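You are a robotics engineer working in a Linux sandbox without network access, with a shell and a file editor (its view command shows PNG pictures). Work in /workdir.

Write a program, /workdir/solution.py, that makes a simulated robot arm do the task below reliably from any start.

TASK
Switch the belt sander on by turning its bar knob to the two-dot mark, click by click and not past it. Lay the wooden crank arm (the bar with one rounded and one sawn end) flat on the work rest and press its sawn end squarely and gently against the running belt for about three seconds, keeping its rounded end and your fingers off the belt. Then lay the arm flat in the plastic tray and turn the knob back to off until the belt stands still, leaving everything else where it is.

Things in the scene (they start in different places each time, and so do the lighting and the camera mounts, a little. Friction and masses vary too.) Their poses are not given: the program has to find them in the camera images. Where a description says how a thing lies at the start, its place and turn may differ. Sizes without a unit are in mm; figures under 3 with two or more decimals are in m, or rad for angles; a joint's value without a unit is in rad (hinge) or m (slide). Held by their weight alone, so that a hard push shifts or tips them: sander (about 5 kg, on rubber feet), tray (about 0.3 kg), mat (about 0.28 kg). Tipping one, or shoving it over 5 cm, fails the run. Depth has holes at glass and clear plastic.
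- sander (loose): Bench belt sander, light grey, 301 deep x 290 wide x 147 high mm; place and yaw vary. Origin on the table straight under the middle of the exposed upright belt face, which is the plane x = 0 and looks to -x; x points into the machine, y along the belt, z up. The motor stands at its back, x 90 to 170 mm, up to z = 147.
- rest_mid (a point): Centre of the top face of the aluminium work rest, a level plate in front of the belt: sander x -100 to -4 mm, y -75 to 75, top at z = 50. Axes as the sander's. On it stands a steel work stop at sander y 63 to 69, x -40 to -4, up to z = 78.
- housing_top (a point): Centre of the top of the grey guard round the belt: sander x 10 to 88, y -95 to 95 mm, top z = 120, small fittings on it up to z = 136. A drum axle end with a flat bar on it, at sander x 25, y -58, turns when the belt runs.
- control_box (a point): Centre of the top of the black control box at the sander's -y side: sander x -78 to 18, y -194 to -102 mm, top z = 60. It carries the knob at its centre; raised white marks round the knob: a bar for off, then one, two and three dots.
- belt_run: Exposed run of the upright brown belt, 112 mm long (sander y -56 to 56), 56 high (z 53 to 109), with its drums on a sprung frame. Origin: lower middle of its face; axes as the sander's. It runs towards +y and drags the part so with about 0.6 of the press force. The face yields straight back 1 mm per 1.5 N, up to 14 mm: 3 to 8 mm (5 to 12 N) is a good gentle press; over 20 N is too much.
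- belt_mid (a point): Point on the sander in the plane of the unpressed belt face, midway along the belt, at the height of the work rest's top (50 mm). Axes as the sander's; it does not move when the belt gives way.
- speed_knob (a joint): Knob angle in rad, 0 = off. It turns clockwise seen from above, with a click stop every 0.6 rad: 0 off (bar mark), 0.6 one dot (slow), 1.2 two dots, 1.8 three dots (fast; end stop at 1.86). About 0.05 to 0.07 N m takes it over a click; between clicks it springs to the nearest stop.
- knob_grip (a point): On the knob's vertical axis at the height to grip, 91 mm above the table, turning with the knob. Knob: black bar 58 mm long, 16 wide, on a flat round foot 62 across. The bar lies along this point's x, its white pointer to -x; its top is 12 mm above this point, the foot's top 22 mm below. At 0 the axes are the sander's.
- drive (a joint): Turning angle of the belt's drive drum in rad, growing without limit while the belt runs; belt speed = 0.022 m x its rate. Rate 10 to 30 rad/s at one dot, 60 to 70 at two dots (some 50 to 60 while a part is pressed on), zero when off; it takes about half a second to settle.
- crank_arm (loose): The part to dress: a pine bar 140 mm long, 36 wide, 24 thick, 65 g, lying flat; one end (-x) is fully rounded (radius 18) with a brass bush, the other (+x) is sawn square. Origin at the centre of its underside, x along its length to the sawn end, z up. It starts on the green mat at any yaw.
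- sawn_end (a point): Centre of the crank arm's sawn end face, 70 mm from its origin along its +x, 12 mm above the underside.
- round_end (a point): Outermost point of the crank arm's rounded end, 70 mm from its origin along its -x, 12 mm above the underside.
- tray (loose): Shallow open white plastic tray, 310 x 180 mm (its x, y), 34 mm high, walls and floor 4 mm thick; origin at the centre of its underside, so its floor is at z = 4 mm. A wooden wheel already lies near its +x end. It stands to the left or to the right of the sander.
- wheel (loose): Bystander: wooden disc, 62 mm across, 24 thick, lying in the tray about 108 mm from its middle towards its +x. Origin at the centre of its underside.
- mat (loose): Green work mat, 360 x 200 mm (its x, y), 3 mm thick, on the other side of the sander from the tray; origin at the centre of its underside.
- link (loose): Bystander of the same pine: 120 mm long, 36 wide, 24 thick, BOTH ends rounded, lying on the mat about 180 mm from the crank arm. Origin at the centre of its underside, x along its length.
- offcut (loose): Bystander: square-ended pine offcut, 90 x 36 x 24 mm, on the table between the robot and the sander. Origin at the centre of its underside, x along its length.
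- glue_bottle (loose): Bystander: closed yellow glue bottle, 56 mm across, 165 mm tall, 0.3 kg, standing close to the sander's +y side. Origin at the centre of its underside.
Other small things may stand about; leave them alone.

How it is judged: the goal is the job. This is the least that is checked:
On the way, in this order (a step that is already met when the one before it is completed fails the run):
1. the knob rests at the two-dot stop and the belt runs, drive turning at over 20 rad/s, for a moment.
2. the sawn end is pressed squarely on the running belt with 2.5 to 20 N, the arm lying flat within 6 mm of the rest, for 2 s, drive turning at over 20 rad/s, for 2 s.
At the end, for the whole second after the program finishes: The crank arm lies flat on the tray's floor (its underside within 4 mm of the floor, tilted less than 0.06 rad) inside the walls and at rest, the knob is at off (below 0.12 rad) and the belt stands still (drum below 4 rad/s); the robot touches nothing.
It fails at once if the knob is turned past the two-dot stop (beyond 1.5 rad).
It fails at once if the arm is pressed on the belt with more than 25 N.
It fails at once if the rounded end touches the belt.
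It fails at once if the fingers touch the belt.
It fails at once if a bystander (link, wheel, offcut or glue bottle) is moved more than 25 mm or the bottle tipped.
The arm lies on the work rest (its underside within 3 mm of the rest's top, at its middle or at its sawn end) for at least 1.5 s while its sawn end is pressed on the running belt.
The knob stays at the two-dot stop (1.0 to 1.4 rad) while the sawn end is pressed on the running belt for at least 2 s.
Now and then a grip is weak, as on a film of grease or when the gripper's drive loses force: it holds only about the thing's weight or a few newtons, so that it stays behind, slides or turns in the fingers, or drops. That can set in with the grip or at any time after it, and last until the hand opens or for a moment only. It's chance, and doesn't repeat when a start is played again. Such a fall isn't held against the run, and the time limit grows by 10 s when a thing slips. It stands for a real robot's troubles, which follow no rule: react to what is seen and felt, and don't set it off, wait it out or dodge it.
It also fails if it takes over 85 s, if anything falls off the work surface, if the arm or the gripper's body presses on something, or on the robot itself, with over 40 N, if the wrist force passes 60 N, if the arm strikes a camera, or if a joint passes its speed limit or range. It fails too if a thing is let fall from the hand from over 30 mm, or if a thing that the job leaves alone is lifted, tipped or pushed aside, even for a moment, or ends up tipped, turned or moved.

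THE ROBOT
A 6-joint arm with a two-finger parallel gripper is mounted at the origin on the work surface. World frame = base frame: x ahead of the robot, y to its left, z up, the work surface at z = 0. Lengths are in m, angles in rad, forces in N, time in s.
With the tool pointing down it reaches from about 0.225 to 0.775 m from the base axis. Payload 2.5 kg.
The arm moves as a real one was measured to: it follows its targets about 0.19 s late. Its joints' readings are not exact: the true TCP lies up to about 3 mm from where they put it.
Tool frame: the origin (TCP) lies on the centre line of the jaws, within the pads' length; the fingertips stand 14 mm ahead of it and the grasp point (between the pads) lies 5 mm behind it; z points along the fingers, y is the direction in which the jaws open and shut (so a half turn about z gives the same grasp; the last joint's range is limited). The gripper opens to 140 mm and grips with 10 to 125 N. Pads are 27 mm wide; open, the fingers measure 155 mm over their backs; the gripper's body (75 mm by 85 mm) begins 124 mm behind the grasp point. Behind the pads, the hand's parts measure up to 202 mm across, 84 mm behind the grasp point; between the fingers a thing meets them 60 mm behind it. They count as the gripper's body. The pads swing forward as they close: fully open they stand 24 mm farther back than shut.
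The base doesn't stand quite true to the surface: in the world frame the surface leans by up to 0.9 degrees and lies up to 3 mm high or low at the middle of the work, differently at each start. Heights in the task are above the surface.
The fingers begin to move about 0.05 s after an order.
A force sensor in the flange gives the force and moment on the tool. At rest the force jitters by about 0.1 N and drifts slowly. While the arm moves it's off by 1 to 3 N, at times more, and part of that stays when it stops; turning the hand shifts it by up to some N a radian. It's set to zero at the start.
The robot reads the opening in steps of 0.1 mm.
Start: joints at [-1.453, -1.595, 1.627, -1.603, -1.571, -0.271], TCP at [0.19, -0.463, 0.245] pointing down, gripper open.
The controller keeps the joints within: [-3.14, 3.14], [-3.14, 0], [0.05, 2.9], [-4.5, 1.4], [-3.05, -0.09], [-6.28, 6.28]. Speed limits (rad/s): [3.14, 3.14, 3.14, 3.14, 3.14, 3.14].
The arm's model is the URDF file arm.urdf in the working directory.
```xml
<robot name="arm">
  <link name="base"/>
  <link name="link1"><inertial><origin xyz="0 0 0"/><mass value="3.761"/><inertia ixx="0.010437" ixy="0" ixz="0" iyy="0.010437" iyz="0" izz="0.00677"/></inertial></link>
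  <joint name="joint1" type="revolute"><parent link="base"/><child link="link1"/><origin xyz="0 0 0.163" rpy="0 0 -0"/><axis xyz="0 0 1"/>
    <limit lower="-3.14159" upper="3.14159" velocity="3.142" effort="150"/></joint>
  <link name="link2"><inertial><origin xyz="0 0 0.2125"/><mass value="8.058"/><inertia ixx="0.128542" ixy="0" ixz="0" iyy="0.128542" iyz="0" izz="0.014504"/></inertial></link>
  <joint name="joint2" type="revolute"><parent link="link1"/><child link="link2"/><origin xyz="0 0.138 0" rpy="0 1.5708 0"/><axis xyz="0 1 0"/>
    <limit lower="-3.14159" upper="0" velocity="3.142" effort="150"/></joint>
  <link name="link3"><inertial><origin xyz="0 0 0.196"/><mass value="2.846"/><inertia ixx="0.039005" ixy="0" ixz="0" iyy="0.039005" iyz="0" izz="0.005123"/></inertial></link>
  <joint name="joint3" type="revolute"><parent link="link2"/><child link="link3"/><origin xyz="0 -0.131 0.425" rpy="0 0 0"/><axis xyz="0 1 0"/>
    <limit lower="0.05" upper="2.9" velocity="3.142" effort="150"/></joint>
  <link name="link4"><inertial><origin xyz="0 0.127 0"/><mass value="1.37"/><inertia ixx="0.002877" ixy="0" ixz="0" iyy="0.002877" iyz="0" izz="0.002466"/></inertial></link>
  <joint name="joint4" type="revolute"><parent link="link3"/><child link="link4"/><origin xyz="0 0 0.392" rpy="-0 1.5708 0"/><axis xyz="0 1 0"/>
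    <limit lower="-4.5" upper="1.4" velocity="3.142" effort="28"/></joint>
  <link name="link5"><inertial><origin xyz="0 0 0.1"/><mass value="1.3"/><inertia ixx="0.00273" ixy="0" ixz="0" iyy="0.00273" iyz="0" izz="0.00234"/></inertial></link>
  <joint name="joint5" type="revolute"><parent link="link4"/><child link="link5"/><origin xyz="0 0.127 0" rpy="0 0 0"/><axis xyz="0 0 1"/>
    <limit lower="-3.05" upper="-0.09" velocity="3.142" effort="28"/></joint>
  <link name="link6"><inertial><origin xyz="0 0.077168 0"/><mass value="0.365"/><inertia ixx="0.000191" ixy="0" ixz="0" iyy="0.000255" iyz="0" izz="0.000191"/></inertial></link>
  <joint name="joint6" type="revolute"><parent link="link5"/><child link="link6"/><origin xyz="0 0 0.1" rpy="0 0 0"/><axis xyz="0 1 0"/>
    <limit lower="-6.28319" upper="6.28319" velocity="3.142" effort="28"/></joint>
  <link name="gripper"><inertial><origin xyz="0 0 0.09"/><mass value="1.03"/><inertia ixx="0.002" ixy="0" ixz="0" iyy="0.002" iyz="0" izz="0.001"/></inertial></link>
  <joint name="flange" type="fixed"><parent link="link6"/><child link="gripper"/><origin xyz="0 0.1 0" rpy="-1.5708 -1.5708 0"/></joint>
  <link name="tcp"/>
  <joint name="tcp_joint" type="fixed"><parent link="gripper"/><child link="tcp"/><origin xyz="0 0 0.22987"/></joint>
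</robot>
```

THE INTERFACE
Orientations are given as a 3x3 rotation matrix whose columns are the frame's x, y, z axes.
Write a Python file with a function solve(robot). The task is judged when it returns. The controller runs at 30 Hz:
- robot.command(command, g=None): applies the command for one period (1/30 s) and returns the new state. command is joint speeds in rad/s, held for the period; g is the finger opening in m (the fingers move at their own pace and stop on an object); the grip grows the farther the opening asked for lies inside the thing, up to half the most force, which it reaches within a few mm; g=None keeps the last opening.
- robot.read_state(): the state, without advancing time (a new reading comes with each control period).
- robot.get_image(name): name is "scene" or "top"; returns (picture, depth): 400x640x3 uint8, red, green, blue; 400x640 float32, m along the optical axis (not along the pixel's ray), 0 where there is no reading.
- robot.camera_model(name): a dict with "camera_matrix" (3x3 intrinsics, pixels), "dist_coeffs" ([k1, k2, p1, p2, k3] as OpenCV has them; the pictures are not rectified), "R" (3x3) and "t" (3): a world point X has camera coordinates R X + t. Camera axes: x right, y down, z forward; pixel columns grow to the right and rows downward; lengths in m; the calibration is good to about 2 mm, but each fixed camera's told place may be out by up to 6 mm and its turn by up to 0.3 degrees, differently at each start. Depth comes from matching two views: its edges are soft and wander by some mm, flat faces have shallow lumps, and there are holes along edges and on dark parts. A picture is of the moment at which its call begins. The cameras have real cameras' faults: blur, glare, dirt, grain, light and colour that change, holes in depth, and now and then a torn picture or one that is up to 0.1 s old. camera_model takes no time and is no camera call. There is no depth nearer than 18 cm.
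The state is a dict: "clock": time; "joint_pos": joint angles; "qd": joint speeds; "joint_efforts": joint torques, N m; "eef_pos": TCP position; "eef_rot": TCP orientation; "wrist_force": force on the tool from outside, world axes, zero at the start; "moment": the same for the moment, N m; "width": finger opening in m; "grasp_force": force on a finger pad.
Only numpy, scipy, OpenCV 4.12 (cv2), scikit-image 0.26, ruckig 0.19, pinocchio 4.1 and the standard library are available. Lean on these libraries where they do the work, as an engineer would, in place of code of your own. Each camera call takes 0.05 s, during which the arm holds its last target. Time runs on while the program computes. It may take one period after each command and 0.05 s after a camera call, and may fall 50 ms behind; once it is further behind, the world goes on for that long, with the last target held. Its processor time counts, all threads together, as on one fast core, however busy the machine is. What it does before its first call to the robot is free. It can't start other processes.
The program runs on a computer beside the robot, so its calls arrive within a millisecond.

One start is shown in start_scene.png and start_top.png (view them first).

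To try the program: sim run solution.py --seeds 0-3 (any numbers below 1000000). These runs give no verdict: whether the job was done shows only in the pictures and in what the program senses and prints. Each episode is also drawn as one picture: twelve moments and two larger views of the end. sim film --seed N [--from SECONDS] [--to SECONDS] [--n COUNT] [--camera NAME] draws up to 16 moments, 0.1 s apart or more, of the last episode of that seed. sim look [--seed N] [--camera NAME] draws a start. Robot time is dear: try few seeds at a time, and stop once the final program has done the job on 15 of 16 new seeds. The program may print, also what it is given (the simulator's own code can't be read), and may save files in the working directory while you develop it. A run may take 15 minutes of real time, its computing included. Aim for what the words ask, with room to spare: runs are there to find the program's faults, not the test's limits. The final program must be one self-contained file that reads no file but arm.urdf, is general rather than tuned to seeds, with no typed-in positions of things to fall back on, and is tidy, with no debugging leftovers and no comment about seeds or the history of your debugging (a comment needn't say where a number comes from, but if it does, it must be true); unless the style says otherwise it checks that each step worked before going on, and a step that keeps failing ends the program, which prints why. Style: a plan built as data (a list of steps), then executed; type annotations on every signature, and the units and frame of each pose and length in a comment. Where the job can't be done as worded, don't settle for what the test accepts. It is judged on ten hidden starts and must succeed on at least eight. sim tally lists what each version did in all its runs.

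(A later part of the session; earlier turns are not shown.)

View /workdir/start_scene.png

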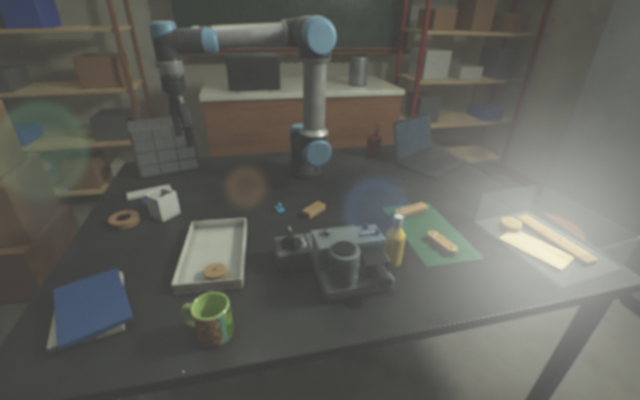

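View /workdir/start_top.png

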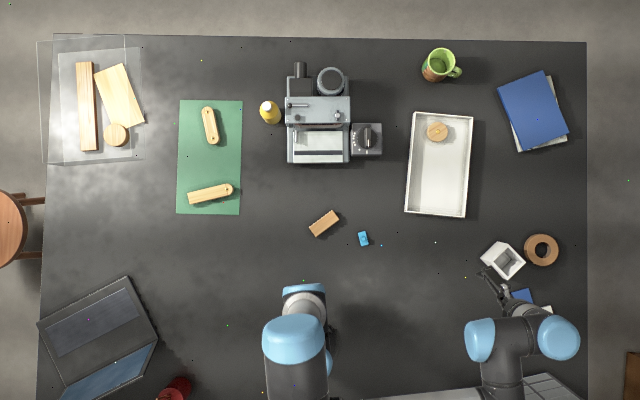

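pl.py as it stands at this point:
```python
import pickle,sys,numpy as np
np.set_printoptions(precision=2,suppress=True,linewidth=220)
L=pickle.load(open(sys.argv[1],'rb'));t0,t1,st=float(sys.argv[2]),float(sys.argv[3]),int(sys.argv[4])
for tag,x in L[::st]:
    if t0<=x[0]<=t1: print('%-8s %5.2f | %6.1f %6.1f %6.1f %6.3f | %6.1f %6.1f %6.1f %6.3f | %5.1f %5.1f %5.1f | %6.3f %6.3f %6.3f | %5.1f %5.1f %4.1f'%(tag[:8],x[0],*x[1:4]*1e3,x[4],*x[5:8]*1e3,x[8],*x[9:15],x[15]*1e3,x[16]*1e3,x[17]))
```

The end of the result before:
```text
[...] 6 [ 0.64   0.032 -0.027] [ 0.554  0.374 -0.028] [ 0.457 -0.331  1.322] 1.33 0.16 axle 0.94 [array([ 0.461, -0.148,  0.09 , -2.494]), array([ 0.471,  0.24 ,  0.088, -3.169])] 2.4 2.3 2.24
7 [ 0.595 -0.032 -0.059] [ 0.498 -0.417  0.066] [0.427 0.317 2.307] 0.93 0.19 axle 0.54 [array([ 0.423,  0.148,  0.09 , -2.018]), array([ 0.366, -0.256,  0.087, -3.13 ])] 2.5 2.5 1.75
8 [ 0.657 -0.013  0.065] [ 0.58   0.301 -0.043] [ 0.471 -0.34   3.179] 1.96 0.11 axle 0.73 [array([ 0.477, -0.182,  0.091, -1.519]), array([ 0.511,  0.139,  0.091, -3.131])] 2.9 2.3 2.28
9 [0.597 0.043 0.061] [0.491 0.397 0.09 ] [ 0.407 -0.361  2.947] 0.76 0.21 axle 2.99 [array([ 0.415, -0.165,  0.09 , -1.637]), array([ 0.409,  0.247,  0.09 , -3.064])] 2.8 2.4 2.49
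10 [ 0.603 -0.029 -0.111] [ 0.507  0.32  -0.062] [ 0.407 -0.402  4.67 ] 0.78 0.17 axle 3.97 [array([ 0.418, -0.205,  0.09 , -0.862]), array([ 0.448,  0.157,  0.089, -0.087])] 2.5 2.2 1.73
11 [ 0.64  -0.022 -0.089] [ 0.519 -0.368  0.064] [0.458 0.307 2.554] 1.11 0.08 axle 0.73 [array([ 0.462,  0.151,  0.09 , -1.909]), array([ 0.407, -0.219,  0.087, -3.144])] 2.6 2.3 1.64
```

```bash
cd /workdir; sim run dev.py --seeds 0
```

```text
seed 0: ran (54.76 s, 1.29 s of it while the program computed)
  peaks (forces smoothed over 0.04 s; joint_speed as a share of its limit): {'wrist_N': 22.36, 'joint_speed': 0.81}
  printed:
            . find_sander [ 0.631 -0.031 -0.122]
            . find_crank ([0.477, 0.369, 0.028], 0.003, 1.17)
      0.6 s  done: survey the bench
            . touch_down 65.5
      4.8 s  done: feel the work rest
            . pinch [-3.2  0.4]
     10.8 s  done: feel the knob
            . pinch [-0.3 -2.8]
            . look knob 1.09 axle 7.12
     18.4 s  done: turn the knob to two dots
            . find_crank ([0.477, 0.369, 0.029], 0.003, 1.2)
            . touch_down 15.5
     24.9 s  done: pick up the crank arm
            . touch_down 67.4
            . set_down -0.6
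     30.1 s  done: lay it on the work rest
     35.4 s  done: press its sawn end on the belt
     35.4 s  done: have it in the hand
            . touch_down 21.9
            . set_down -0.1
            . look knob 1.06 axle 10.02
            . find_crank ([0.483, -0.384, 6.333], 0.004, 1.17)
     43.1 s  done: lay it in the tray
            . pinch [-0.4 -0.1]
            . look knob 0.02 axle 0.50
     53.1 s  done: turn the knob to off
     53.1 s  done: see the belt stand still
    log logs/3808291730
seed 0 drawn, picture: /workdir/pics/film_15_0.png
1 run
```

View /workdir/pics/film_15_0.png

```bash
cd /workdir; python3 pl.py logs/3808291730.pkl 11.5 16 3;echo; python3 pl.py logs/3808291730.pkl 22 36 4
```

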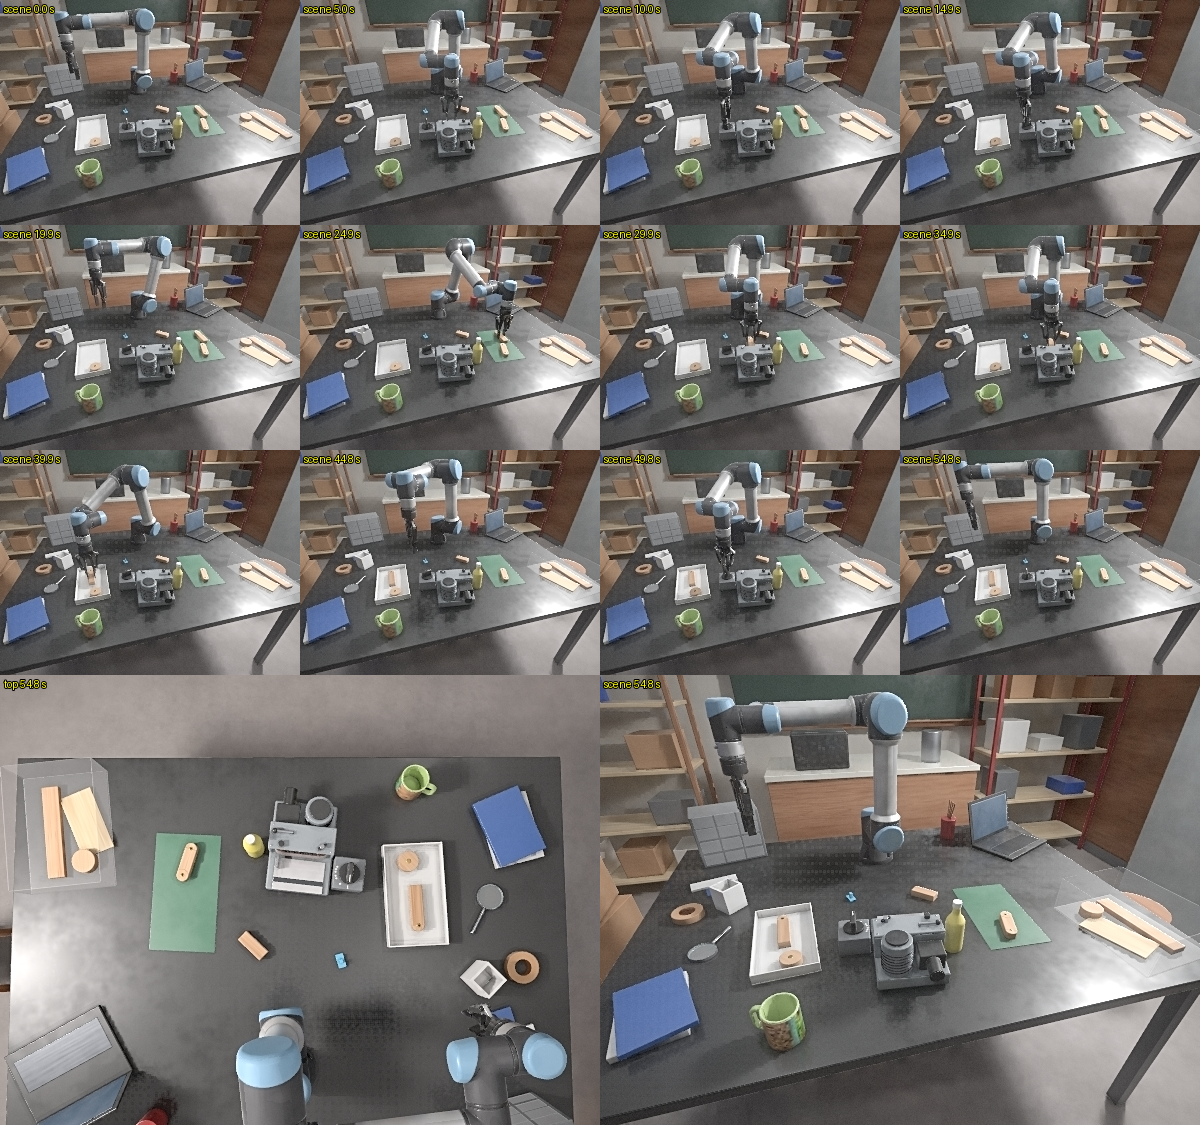

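```text
pi:turn_ 11.51 |  583.7 -174.2   92.0 -3.263 |  583.7 -174.2   92.0 -3.263 |   2.7  -7.7  -0.4 | -0.274 -0.099  0.052 |  40.4  42.0  0.0
pi:turn_ 11.61 |  583.7 -174.2   92.0 -3.263 |  583.7 -174.2   92.0 -3.263 |   2.5  -7.8  -0.4 | -0.285 -0.094  0.049 |  36.8  38.5  0.0
pi:turn_ 11.71 |  583.7 -174.2   92.0 -3.263 |  583.7 -174.2   92.0 -3.263 |   2.6  -7.7  -0.2 | -0.283 -0.092  0.056 |  33.2  34.8  0.0
pi:turn_ 11.81 |  583.7 -174.2   92.0 -3.263 |  583.7 -174.2   92.0 -3.263 |   2.7  -7.7  -0.4 | -0.274 -0.102  0.042 |  29.6  31.2  0.0
pi:turn_ 11.91 |  583.7 -174.2   92.0 -3.263 |  583.7 -174.2   92.0 -3.263 |   2.6  -7.8  -0.2 | -0.280 -0.094  0.058 |  26.0  27.7  0.0
pi:turn_ 12.01 |  583.7 -174.2   92.0 -3.263 |  583.7 -174.2   92.0 -3.263 |   2.7  -7.9  -0.5 | -0.275 -0.081  0.054 |  22.4  24.0  0.0
turn_kno 12.11 |  584.0 -171.5   92.0 -3.263 |  584.0 -171.9   92.1 -3.264 |   1.6 -13.6   0.3 | -2.264  0.385  0.103 |  23.6  20.6  3.1
turn_kno 12.21 |  583.8 -173.4   92.0 -3.263 |  584.0 -171.6   92.0 -3.263 |   2.6  -7.5  -0.1 | -0.243 -0.099  0.051 |  23.6  23.5  0.0
turn_kno 12.31 |  583.7 -174.2   92.0 -3.263 |  583.9 -172.4   92.0 -3.263 |   2.6  -7.3  -0.0 | -0.260 -0.070  0.053 |  23.6  23.7  0.0
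turn_kno 12.41 |  583.7 -174.2   92.0 -3.263 |  583.8 -173.4   92.0 -3.263 |   2.2  -7.3  -0.2 | -0.272 -0.087  0.048 |  23.6  23.7  0.0
turn_kno 12.51 |  583.7 -174.2   92.0 -3.263 |  583.7 -173.9   92.0 -3.264 |   2.9  -7.1  -0.1 | -0.263 -0.100  0.050 |  23.6  23.7  0.0
turn_kno 12.61 |  583.7 -174.2   92.0 -3.263 |  583.7 -174.3   92.0 -3.264 |   1.6  -9.3   6.0 | -1.122  0.563  0.107 |  13.0  14.9 23.6
turn_kno 12.71 |  583.7 -174.2   92.0 -3.263 |  583.7 -174.4   92.2 -3.264 |   1.6  -8.4   2.1 | -0.560  0.313  0.094 |  13.0  14.4 37.8
turn_kno 12.81 |  583.7 -174.2   92.0 -3.264 |  583.7 -174.4   92.2 -3.264 |   1.8  -8.0   2.1 | -0.528  0.306  0.096 |  13.0  14.4 37.8
turn_kno 12.91 |  583.7 -174.2   92.0 -3.279 |  583.7 -174.4   92.2 -3.264 |   1.6  -8.5   2.0 | -0.533  0.304  0.099 |  13.0  14.4 37.8
turn_kno 13.01 |  583.7 -174.2   92.0 -3.342 |  583.7 -174.4   92.2 -3.273 |   1.9  -8.7   2.2 | -0.529  0.305  0.153 |  13.0  14.4 37.8
turn_kno 13.11 |  583.7 -174.2   92.0 -3.438 |  583.7 -174.4   92.2 -3.309 |   1.4  -8.2   1.9 | -0.574  0.319  0.161 |  13.0  14.4 37.8
turn_kno 13.21 |  583.7 -174.2   92.0 -3.538 |  583.7 -174.4   92.2 -3.377 |   1.4  -9.4   2.0 | -0.635  0.302  0.160 |  13.0  14.4 37.8
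turn_kno 13.31 |  583.7 -174.2   92.0 -3.638 |  583.7 -174.5   92.2 -3.464 |   0.8  -9.6   1.7 | -0.695  0.324  0.118 |  13.0  14.4 37.8
turn_kno 13.41 |  583.7 -174.2   92.0 -3.738 |  583.7 -174.5   92.2 -3.559 |   0.5  -9.6   1.7 | -0.735  0.333  0.103 |  13.0  14.4 37.8
turn_kno 13.51 |  583.7 -174.2   92.0 -3.823 |  583.7 -174.5   92.2 -3.656 |  -0.1  -9.8   1.8 | -0.802  0.334  0.081 |  13.0  14.4 37.8
turn_kno 13.61 |  583.7 -174.2   92.0 -3.860 |  583.7 -174.6   92.2 -3.746 |  -0.4 -10.5   1.6 | -0.854  0.353  0.062 |  13.0  14.4 37.8
turn_kno 13.71 |  583.7 -174.2   92.0 -3.863 |  583.6 -174.6   92.2 -3.810 |  -0.8 -11.0   1.7 | -0.878  0.355  0.047 |  13.0  14.4 37.8
turn_kno 13.81 |  583.7 -174.2   92.0 -3.863 |  583.6 -174.6   92.2 -3.842 |  -1.2 -11.0   2.0 | -0.897  0.366  0.036 |  13.0  14.4 37.8
turn_kno 13.91 |  583.7 -174.2   92.0 -3.863 |  583.6 -174.6   92.2 -3.856 |  -1.2 -10.8   2.2 | -0.914  0.406  0.080 |  13.0  14.4 37.8
turn_kno 14.01 |  583.7 -174.2   92.0 -3.863 |  583.6 -174.6   92.2 -3.861 |  -1.4 -10.7   2.0 | -0.918  0.405  0.117 |  13.0  14.4 37.8
turn_kno 14.11 |  583.7 -174.2   92.0 -3.865 |  583.6 -174.6   92.2 -3.863 |  -1.3 -10.6   2.0 | -0.919  0.414  0.141 |  13.0  14.4 37.8
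turn_kno 14.21 |  583.7 -174.2   92.0 -3.894 |  583.6 -174.6   92.2 -3.865 |  -1.2 -10.7   2.1 | -0.925  0.407  0.155 |  13.0  14.4 37.8
turn_kno 14.31 |  583.7 -174.2   92.0 -3.973 |  583.6 -174.6   92.2 -3.881 |  -1.3 -10.7   1.9 | -0.960  0.433  0.189 |  13.0  14.4 37.8
turn_kno 14.41 |  583.7 -174.2   92.0 -4.072 |  583.6 -174.6   92.2 -3.929 |  -1.0 -11.4   1.8 | -0.997  0.441  0.188 |  13.0  14.4 37.8
turn_kno 14.51 |  583.7 -174.2   92.0 -4.172 |  583.6 -174.6   92.2 -4.004 |  -1.9 -11.2   2.6 | -1.021  0.487  0.176 |  13.0  14.4 37.8
turn_kno 14.61 |  583.7 -174.2   92.0 -4.272 |  583.6 -174.6   92.2 -4.095 |  -2.3 -11.9   2.1 | -1.066  0.532  0.141 |  13.0  14.4 37.8
turn_kno 14.71 |  583.7 -174.2   92.0 -4.370 |  583.6 -174.7   92.2 -4.191 |  -3.4 -11.7   2.0 | -1.101  0.614  0.116 |  13.0  14.4 37.8
turn_kno 14.81 |  583.7 -174.2   92.0 -4.441 |  583.6 -174.7   92.2 -4.288 |  -3.5 -11.3   2.7 | -1.128  0.662  0.095 |  13.0  14.4 37.8
turn_kno 14.91 |  583.7 -174.2   92.0 -4.463 |  583.6 -174.7   92.2 -4.372 |  -4.8 -12.2   1.5 | -1.160  0.717  0.090 |  13.0  14.4 37.8
turn_kno 15.01 |  583.7 -174.2   92.0 -4.463 |  583.5 -174.7   92.2 -4.424 |  -5.0 -11.8   2.0 | -1.140  0.779  0.069 |  13.0  14.4 37.8
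turn_kno 15.11 |  583.7 -174.2   92.0 -4.463 |  583.5 -174.7   92.2 -4.448 |  -4.9 -11.5   2.3 | -1.158  0.798  0.081 |  13.0  14.4 37.8
turn_kno 15.21 |  583.7 -174.2   92.0 -4.463 |  583.5 -174.7   92.2 -4.458 |  -5.1 -11.8   2.2 | -1.167  0.805  0.131 |  13.0  14.4 37.8
turn_kno 15.31 |  583.7 -174.2   92.0 -4.463 |  583.5 -174.7   92.2 -4.462 |  -5.0 -11.7   2.2 | -1.183  0.808  0.152 |  13.0  14.4 37.8
turn_kno 15.41 |  583.7 -174.2   92.0 -4.463 |  583.6 -174.4   92.0 -4.463 |  -2.3  -9.2   0.3 | -0.299  0.061  0.081 |  38.0  24.3  0.0
turn_kno 15.51 |  583.7 -174.2   92.0 -4.463 |  583.7 -174.2   92.0 -4.463 |  -2.7  -9.2  -0.2 | -0.324  0.087  0.088 |  38.0  37.9  0.0
turn_kno 15.61 |  583.7 -174.2   92.0 -4.463 |  583.7 -174.2   92.0 -4.463 |  -2.8  -9.3  -0.1 | -0.335  0.082  0.084 |  38.0  38.0  0.0
gl:turn_ 15.71 |  583.7 -174.2   93.3 -4.463 |  583.7 -174.2   92.0 -4.463 |  -2.5  -9.0   0.0 | -0.328  0.089  0.096 |  38.0  38.0  0.0
gl:turn_ 15.81 |  583.7 -174.2  102.5 -4.463 |  583.6 -174.2   92.8 -4.463 |  -2.6  -9.3  -0.7 | -0.326  0.078  0.093 |  38.0  38.0  0.0
gl:turn_ 15.91 |  583.7 -174.2  123.3 -4.463 |  583.5 -174.1   97.6 -4.463 |  -2.3  -8.4  -2.0 | -0.316  0.091  0.082 |  38.0  38.0  0.0

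gl:pick_ 22.11 |  477.1  368.9   52.6  0.029 |  477.1  368.9   58.8  0.029 |  -5.0  -2.4  -0.5 | -0.104  0.179  0.038 |  62.0  62.0  0.0
gl:pick_ 22.24 |  477.1  368.9   45.0  0.029 |  477.2  368.9   53.8  0.029 |  -5.5  -1.9   0.7 | -0.072  0.191  0.040 |  62.0  62.0  0.0
gl:pick_ 22.38 |  477.1  368.9   34.3  0.029 |  477.2  369.0   47.3  0.029 |  -5.0  -1.3   0.7 | -0.083  0.188  0.049 |  62.0  62.0  0.0
gl:pick_ 22.51 |  477.1  368.9   25.2  0.029 |  477.2  368.9   37.9  0.029 |  -5.2  -1.8   0.6 | -0.086  0.179  0.039 |  62.0  62.0  0.0
pick_up  22.64 |  477.1  368.9   24.0  0.029 |  477.1  368.9   29.2  0.029 |  -5.6  -2.4  -0.2 | -0.107  0.182  0.038 |  62.0  62.0  0.0
pick_up  22.77 |  477.1  368.9   24.0  0.029 |  477.1  368.9   25.4  0.029 |  -4.9  -2.2  -0.1 | -0.089  0.163  0.028 |  56.0  60.2  0.0
pick_up  22.91 |  477.1  368.9   24.0  0.029 |  477.1  368.9   24.4  0.029 |  -5.2  -1.6   0.4 | -0.088  0.177  0.035 |  44.0  48.2  0.0
to:pick_ 23.04 |  477.1  368.9   24.0  0.029 |  477.1  368.9   24.1  0.029 |  -4.9  -2.0   0.5 | -0.077  0.175  0.048 |  41.0  41.0  0.0
to:pick_ 23.18 |  477.1  368.9   24.0  0.029 |  477.1  368.9   24.0  0.029 |  -5.1  -2.1   0.5 | -0.083  0.182  0.045 |  41.0  41.0  0.0
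to:pick_ 23.31 |  477.1  368.9   23.6  0.029 |  477.1  368.9   24.0  0.029 |  -5.0  -1.9   0.4 | -0.079  0.172  0.045 |  41.0  41.0  0.0
to:pick_ 23.44 |  477.1  368.9   21.8  0.029 |  477.2  368.9   23.6  0.029 |  -5.2  -1.8   0.4 | -0.084  0.182  0.043 |  41.0  41.0  0.0
to:pick_ 23.57 |  477.1  368.9   19.9  0.029 |  477.2  368.9   22.3  0.029 |  -4.8  -2.2   0.4 | -0.096  0.165  0.046 |  41.0  41.0  0.0
to:pick_ 23.71 |  477.1  368.9   18.1  0.029 |  477.1  368.9   20.6  0.029 |  -5.5  -2.4   0.4 | -0.103  0.178  0.037 |  41.0  41.0  0.0
to:pick_ 23.84 |  477.1  368.9   16.2  0.029 |  477.1  368.9   18.7  0.029 |  -4.8  -2.1   0.4 | -0.082  0.184  0.042 |  41.0  41.0  0.0
to:pick_ 23.98 |  477.1  368.9   14.3  0.029 |  477.1  368.9   16.9  0.029 |  -5.1  -2.3  -0.1 | -0.090  0.186  0.046 |  41.0  41.0  0.0
pick_up  24.11 |  477.1  368.9   15.5  0.029 |  477.2  368.9   15.4  0.029 | -12.4  -5.7  19.2 | -1.447  2.809  0.038 |  41.0  41.0  9.6
pick_up  24.24 |  477.1  368.9   18.7  0.029 |  477.1  368.9   15.6  0.029 |  -4.4  -2.3  -0.1 | -0.095  0.143  0.025 |  41.0  41.0  0.0
pick_up  24.38 |  477.1  368.9   19.5  0.029 |  477.2  368.9   17.5  0.029 |  -5.0  -2.2   0.2 | -0.094  0.171  0.037 |  41.0  41.0  0.0
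pick_up  24.51 |  477.1  368.9   19.5  0.029 |  477.2  368.9   18.9  0.029 |  -5.4  -2.3   0.1 | -0.077  0.183  0.052 |  41.0  41.0  0.0
pick_up  24.64 |  477.1  368.9   19.5  0.029 |  477.2  368.9   19.4  0.029 |  -5.2  -1.8  -0.2 | -0.085  0.177  0.053 |  24.0  41.0  0.0
pick_up  24.77 |  477.1  368.9   19.5  0.029 |  477.3  369.0   19.8  0.029 |  -5.8  -1.7   3.4 | -0.083  0.307  0.074 |  24.0  33.2 62.5
pick_up  24.91 |  477.1  368.9   19.5  0.029 |  477.3  369.0   19.8  0.029 |  -5.7  -1.7   3.0 | -0.049  0.256  0.064 |  24.0  33.2 62.5
gl:lay_o 25.04 |  477.1  368.9   20.8  0.029 |  477.3  369.0   19.8  0.029 |  -5.2  -1.7   2.1 |  0.018  0.119  0.072 |  24.0  33.2 62.5
gl:lay_o 25.18 |  477.1  368.9   35.4  0.029 |  477.0  368.8   21.1  0.029 |  -5.4  -2.3  -2.0 | -0.087  0.186  0.040 |  24.0  33.2 62.2
gl:lay_o 25.31 |  477.1  368.9   62.8  0.029 |  476.9  368.8   32.1  0.029 |  -5.1  -2.1  -1.7 | -0.081  0.173  0.052 |  24.0  33.2 62.2
gl:lay_o 25.44 |  477.1  368.9   84.8  0.029 |  477.3  369.0   54.0  0.029 |  -5.2  -2.0  -1.7 | -0.090  0.175  0.041 |  24.0  33.2 62.2
gl:lay_o 25.57 |  475.8  362.7   90.0  0.019 |  477.4  368.8   75.3  0.028 |  -4.2  -2.1  -0.5 | -0.039  0.140  0.045 |  24.0  33.2 62.2
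gl:lay_o 25.71 |  474.5  337.6   90.0  0.008 |  476.3  363.2   85.7  0.022 |  -5.8  -0.4  -0.3 |  0.102  0.196  0.050 |  24.0  33.2 62.2
gl:lay_o 25.84 |  473.1  298.9   90.0 -0.002 |  475.2  343.5   88.9  0.013 |  -5.0  -0.9  -0.4 |  0.095  0.173  0.047 |  24.0  33.2 62.2
gl:lay_o 25.98 |  471.8  258.9   90.0 -0.013 |  474.3  310.7   89.9  0.002 |  -6.0  -0.8  -0.3 | -0.008  0.177  0.049 |  24.0  33.2 62.2
gl:lay_o 26.11 |  470.4  219.3   90.0 -0.024 |  473.2  272.6   90.2 -0.009 |  -4.2  -2.3  -0.0 | -0.054  0.162  0.046 |  24.0  33.2 62.2
gl:lay_o 26.24 |  469.1  189.8   90.0 -0.034 |  472.0  234.0   90.2 -0.020 |  -5.8  -2.4   0.1 | -0.156  0.174  0.036 |  24.0  33.2 62.2
gl:lay_o 26.38 |  467.7  177.6   90.0 -0.045 |  470.3  202.8   90.2 -0.031 |  -4.5  -4.0  -0.3 | -0.250  0.160  0.049 |  24.0  33.2 62.2
gl:lay_o 26.51 |  466.3  167.9   90.0 -0.056 |  468.5  184.6   90.1 -0.042 |  -4.6  -1.5  -0.6 | -0.143  0.165  0.046 |  24.0  33.2 62.2
gl:lay_o 26.64 |  464.9  143.0   90.0 -0.067 |  467.0  171.4   90.0 -0.052 |  -5.0  -0.0  -0.7 |  0.061  0.176  0.048 |  24.0  33.2 62.2
gl:lay_o 26.77 |  463.5  104.5   90.0 -0.078 |  465.7  149.6   90.0 -0.062 |  -5.5  -0.8  -1.1 |  0.082  0.161  0.031 |  24.0  33.2 62.2
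gl:lay_o 26.91 |  462.1   64.5   90.0 -0.089 |  464.7  116.5   90.0 -0.073 |  -5.0   0.2  -1.3 |  0.001  0.141  0.043 |  24.0  33.2 62.2
gl:lay_o 27.04 |  460.7   25.3   90.0 -0.100 |  463.6   78.4   90.0 -0.085 |  -5.4  -1.9   0.1 | -0.057  0.152  0.039 |  24.0  33.2 62.2
gl:lay_o 27.18 |  459.3   -1.9   90.0 -0.111 |  462.2   40.3   90.0 -0.096 |  -5.2  -2.4  -0.3 | -0.158  0.151  0.038 |  24.0  33.2 62.2
gl:lay_o 27.31 |  459.2   -9.5   90.0 -0.117 |  460.5   10.8   90.0 -0.107 |  -4.3  -2.5  -1.8 | -0.277  0.172  0.041 |  24.0  33.2 62.2
gl:lay_o 27.44 |  472.6  -10.5   90.0 -0.118 |  460.4   -3.6   90.0 -0.115 |  -5.7  -2.0  -0.6 | -0.167  0.284  0.041 |  24.0  33.2 62.2
gl:lay_o 27.57 |  503.1  -13.6   90.0 -0.119 |  470.5   -8.8   90.2 -0.117 |  -6.5  -0.9  -0.5 | -0.061  0.371  0.050 |  24.0  33.2 62.2
gl:lay_o 27.71 |  534.1  -16.8   90.0 -0.120 |  494.3  -12.5   90.6 -0.119 |  -5.9  -1.3  -0.3 | -0.075  0.230  0.045 |  24.0  33.2 62.2
gl:lay_o 27.84 |  548.8  -19.9   90.0 -0.121 |  522.2  -15.8   90.6 -0.120 |  -4.7  -1.4  -0.1 | -0.054  0.034  0.037 |  24.0  33.2 62.2
to:lay_o 27.98 |  550.1  -21.0   90.0 -0.122 |  540.5  -18.8   90.2 -0.121 |  -4.2  -1.8  -1.1 | -0.093  0.027  0.037 |  24.0  33.2 62.2
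to:lay_o 28.11 |  550.1  -21.0   90.0 -0.122 |  547.4  -20.3   90.0 -0.122 |  -4.6  -1.5  -0.7 | -0.083  0.106  0.045 |  24.0  33.2 62.2
to:lay_o 28.24 |  550.1  -21.0   90.0 -0.122 |  549.3  -20.8   89.9 -0.122 |  -5.1  -1.5  -1.1 | -0.069  0.155  0.038 |  24.0  33.2 62.2
to:lay_o 28.38 |  550.1  -21.0   88.7 -0.122 |  549.9  -20.9   89.9 -0.122 |  -4.7  -1.5  -0.5 | -0.053  0.162  0.052 |  24.0  33.2 62.2
to:lay_o 28.51 |  550.1  -21.0   86.9 -0.122 |  550.0  -21.0   89.0 -0.122 |  -4.9  -1.7  -0.5 | -0.061  0.162  0.035 |  24.0  33.2 62.2
to:lay_o 28.64 |  550.1  -21.0   85.0 -0.122 |  550.0  -21.0   87.4 -0.122 |  -4.7  -1.4  -0.6 | -0.064  0.140  0.042 |  24.0  33.2 62.2
to:lay_o 28.77 |  550.1  -21.0   83.1 -0.122 |  550.0  -21.0   85.6 -0.122 |  -4.9  -1.0  -0.5 | -0.060  0.152  0.036 |  24.0  33.2 62.2
to:lay_o 28.91 |  550.1  -21.0   81.3 -0.122 |  550.0  -21.0   83.7 -0.122 |  -4.9  -1.4  -0.3 | -0.063  0.165  0.033 |  24.0  33.2 62.2
to:lay_o 29.04 |  550.1  -21.0   79.4 -0.122 |  550.0  -21.0   81.9 -0.122 |  -4.7  -1.5  -0.5 | -0.073  0.159  0.045 |  24.0  33.2 62.2
to:lay_o 29.18 |  550.1  -21.0   77.5 -0.122 |  550.0  -21.0   80.0 -0.122 |  -4.6  -1.9  -0.4 | -0.069  0.150  0.037 |  24.0  33.2 62.2
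to:lay_o 29.31 |  550.1  -21.0   75.7 -0.122 |  550.0  -21.0   78.2 -0.122 |  -4.9  -1.6  -0.2 | -0.066  0.149  0.031 |  24.0  33.2 62.2
to:lay_o 29.44 |  550.1  -21.0   73.8 -0.122 |  550.0  -21.0   76.3 -0.122 |  -4.7  -1.5  -0.5 | -0.068  0.158  0.037 |  24.0  33.2 62.2
to:lay_o 29.57 |  550.1  -21.0   71.9 -0.122 |  550.0  -21.0   74.4 -0.122 |  -5.1  -1.4  -0.5 | -0.063  0.157  0.045 |  24.0  33.2 62.2
to:lay_o 29.71 |  550.1  -21.0   70.1 -0.122 |  550.0  -21.0   72.6 -0.122 |  -4.4  -1.4  -0.8 | -0.073  0.138  0.042 |  24.0  33.2 62.2
to:lay_o 29.84 |  550.1  -21.0   68.2 -0.122 |  550.0  -21.0   70.7 -0.122 |  -4.6  -1.5  -0.4 | -0.064  0.156  0.037 |  24.0  33.2 62.2
to:lay_o 29.98 |  550.1  -21.0   66.3 -0.122 |  550.0  -21.0   68.8 -0.122 |  -4.6  -1.0  -0.4 | -0.060  0.169  0.038 |  24.0  33.2 62.2
press    30.11 |  550.1  -21.0   67.4 -0.122 |  550.1  -21.0   67.3 -0.122 | -12.9   0.1  17.6 |  0.617  2.805  0.043 |  24.0  33.2 63.8
press    30.24 |  550.1  -21.0   67.4 -0.122 |  550.1  -21.0   67.4 -0.122 |  -8.1  -1.0   7.4 |  0.203  1.273  0.065 |  24.0  33.2 63.0
press    30.38 |  550.1  -21.0   67.4 -0.122 |  550.1  -21.0   67.4 -0.122 |  -5.4  -1.3   2.3 |  0.001  0.425  0.061 |  24.0  33.2 62.5
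press    30.51 |  550.5  -21.1   67.4 -0.122 |  550.1  -21.0   67.5 -0.122 |  -4.7  -1.6   0.8 | -0.055  0.123  0.042 |  24.0  33.2 62.3
press    30.64 |  552.4  -21.3   67.4 -0.122 |  550.5  -21.0   67.5 -0.122 |  -5.5  -1.4   1.1 | -0.024  0.358  0.043 |  24.0  33.2 62.3
press    30.77 |  554.2  -21.5   67.4 -0.122 |  551.9  -21.2   67.5 -0.122 |  -5.6  -1.1   1.2 | -0.019  0.359  0.053 |  24.0  33.2 62.3
press    30.91 |  556.1  -21.7   67.4 -0.122 |  553.6  -21.4   67.5 -0.122 |  -5.9  -1.6   1.5 | -0.035  0.391  0.057 |  24.0  33.2 62.3
press    31.04 |  557.8  -21.9   67.4 -0.122 |  555.4  -21.7   67.5 -0.122 |  -5.8  -1.6   1.0 | -0.034  0.401  0.059 |  24.0  33.2 62.4
press    31.18 |  559.6  -22.2   67.4 -0.122 |  557.2  -21.9   67.5 -0.122 |  -5.8  -1.1   1.3 | -0.016  0.415  0.039 |  24.0  33.2 62.4
press    31.31 |  561.4  -22.4   67.4 -0.122 |  559.0  -22.1   67.5 -0.122 |  -5.5  -1.1   1.2 | -0.019  0.442  0.055 |  24.0  33.2 62.4
press    31.44 |  563.2  -22.6   67.4 -0.122 |  560.8  -22.3   67.5 -0.122 |  -6.0  -1.5   1.8 | -0.007  0.458  0.046 |  24.0  33.2 62.4
press    31.57 |  565.0  -22.8   67.4 -0.122 |  562.6  -22.5   67.5 -0.122 |  -6.4  -1.6   1.9 | -0.015  0.478  0.061 |  24.0  33.2 62.4
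press    31.71 |  566.7  -23.0   67.4 -0.122 |  564.3  -22.8   67.5 -0.122 |  -6.4  -1.2   1.7 | -0.006  0.500  0.055 |  24.0  33.2 62.4
press    31.84 |  568.0  -23.2   67.4 -0.122 |  565.8  -22.8   67.5 -0.122 | -10.3   0.2   5.0 |  0.439  1.666  0.122 |  24.0  33.2 62.8
press    31.98 |  568.6  -23.3   67.4 -0.122 |  567.0  -22.8   67.5 -0.122 | -12.1   1.0   6.4 |  0.764  2.226  0.187 |  24.0  33.2 62.9
press    32.11 |  568.8  -23.3   67.4 -0.122 |  567.8  -22.9   67.5 -0.121 | -13.3   1.7   7.5 |  0.941  2.680  0.237 |  24.0  33.2 63.0
press    32.24 |  568.7  -23.3   67.4 -0.122 |  568.1  -22.9   67.5 -0.121 | -13.1   1.9   7.4 |  1.004  2.664  0.257 |  24.0  33.2 63.0
press    32.38 |  568.8  -23.3   67.4 -0.122 |  568.2  -22.9   67.5 -0.121 | -12.7   1.8   7.3 |  1.005  2.521  0.242 |  24.0  33.2 63.0
press    32.51 |  568.9  -23.3   67.4 -0.122 |  568.3  -22.9   67.5 -0.121 | -12.7   2.0   7.4 |  1.007  2.572  0.247 |  24.0  33.2 63.0
press    32.64 |  568.9  -23.3   67.4 -0.122 |  568.3  -22.9   67.5 -0.121 | -13.0   1.6   7.9 |  1.019  2.653  0.256 |  24.0  33.2 63.0
press    32.77 |  569.0  -23.3   67.4 -0.122 |  568.4  -22.9   67.5 -0.121 | -13.0   1.9   8.0 |  1.025  2.668  0.248 |  24.0  33.2 63.0
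press    32.91 |  569.0  -23.3   67.4 -0.122 |  568.5  -22.9   67.5 -0.121 | -13.1   1.9   7.7 |  1.022  2.659  0.249 |  24.0  33.2 63.0
press    33.04 |  569.0  -23.3   67.4 -0.122 |  568.5  -22.9   67.5 -0.121 | -12.9   1.8   7.7 |  1.027  2.634  0.250 |  24.0  33.2 63.0
press    33.17 |  569.0  -23.3   67.4 -0.122 |  568.5  -22.9   67.5 -0.121 | -12.8   1.8   7.6 |  1.015  2.586  0.254 |  24.0  33.2 63.0
press    33.31 |  569.1  -23.3   67.4 -0.122 |  568.5  -22.9   67.5 -0.121 | -12.9   1.9   7.7 |  1.034  2.637  0.260 |  24.0  33.2 63.0
press    33.44 |  569.1  -23.3   67.4 -0.122 |  568.6  -22.9   67.5 -0.121 | -13.2   2.0   8.1 |  1.045  2.721  0.257 |  24.0  33.2 63.0
press    33.58 |  569.1  -23.3   67.4 -0.122 |  568.6  -22.9   67.5 -0.121 | -13.0   2.1   7.9 |  1.024  2.709  0.257 |  24.0  33.2 63.0
press    33.71 |  569.1  -23.3   67.4 -0.122 |  568.6  -22.9   67.5 -0.121 | -12.9   1.8   7.7 |  1.013  2.595  0.256 |  24.0  33.2 63.0
press    33.84 |  569.2  -23.3   67.4 -0.122 |  568.6  -22.9   67.5 -0.121 | -12.9   1.7   7.6 |  1.030  2.629  0.277 |  24.0  33.2 63.0
press    33.98 |  569.2  -23.3   67.4 -0.122 |  568.7  -22.9   67.5 -0.121 | -13.2   1.7   7.8 |  1.042  2.689  0.263 |  24.0  33.2 63.0
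press    34.11 |  569.2  -23.3   67.4 -0.122 |  568.7  -22.9   67.5 -0.121 | -13.4   2.1   7.9 |  1.037  2.707  0.285 |  24.0  33.2 63.0
press    34.24 |  569.2  -23.3   67.4 -0.122 |  568.7  -22.9   67.5 -0.121 | -12.8   1.9   7.8 |  1.024  2.621  0.277 |  24.0  33.2 63.0
press    34.38 |  569.2  -23.3   67.4 -0.122 |  568.7  -22.9   67.5 -0.121 | -12.8   1.9   7.7 |  1.018  2.618  0.278 |  24.0  33.2 63.0
press    34.51 |  569.3  -23.3   67.4 -0.122 |  568.7  -22.9   67.5 -0.121 | -13.2   1.7   7.9 |  1.038  2.692  0.272 |  24.0  33.2 63.0
press    34.64 |  569.2  -23.3   67.4 -0.122 |  568.7  -22.9   67.5 -0.121 | -13.1   1.7   7.9 |  1.043  2.689  0.283 |  24.0  33.2 63.0
press    34.77 |  569.2  -23.3   67.4 -0.122 |  568.7  -22.9   67.5 -0.121 | -12.8   1.9   8.1 |  1.040  2.659  0.275 |  24.0  33.2 63.0
press    34.91 |  568.9  -23.3   67.4 -0.122 |  568.7  -22.9   67.5 -0.121 | -13.0   1.9   8.0 |  1.023  2.658  0.270 |  24.0  33.2 63.0
press    35.04 |  563.2  -22.6   67.4 -0.122 |  568.3  -22.9   67.6 -0.121 |  -7.4   2.2   3.5 |  0.978  0.886  0.251 |  24.0  33.2 62.6
press    35.17 |  556.5  -21.8   67.4 -0.122 |  564.6  -22.7   67.5 -0.122 |  -3.9  -1.9   0.0 | -0.069 -0.024  0.039 |  24.0  33.2 62.3
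press    35.31 |  551.6  -21.2   67.4 -0.122 |  558.8  -22.1   67.5 -0.122 |  -4.9  -1.4   0.6 | -0.073  0.038  0.033 |  24.0  33.2 62.3
gl:lay_i 35.44 |  551.4  -21.2   67.8 -0.122 |  553.9  -21.5   67.5 -0.122 |  -4.8  -1.9  -0.6 | -0.070  0.107  0.036 |  24.0  33.2 62.2
gl:lay_i 35.58 |  551.4  -21.2   76.2 -0.122 |  552.0  -21.2   68.2 -0.122 |  -4.3  -1.9  -1.2 | -0.067  0.166  0.036 |  24.0  33.2 62.2
gl:lay_i 35.71 |  550.1  -20.2   87.6 -0.122 |  551.4  -21.1   74.2 -0.122 |  -4.9  -1.4  -1.5 | -0.067  0.149  0.034 |  24.0  33.2 62.2
gl:lay_i 35.84 |  535.2  -17.8   89.4 -0.122 |  549.7  -20.4   83.2 -0.122 |  -3.8  -1.1  -0.8 | -0.102  0.040  0.049 |  24.0  33.2 62.2
gl:lay_i 35.98 |  504.0  -15.4   89.4 -0.122 |  538.0  -18.6   87.7 -0.122 |  -2.8  -2.0  -0.4 | -0.065 -0.041  0.015 |  24.0  33.2 62.2
```

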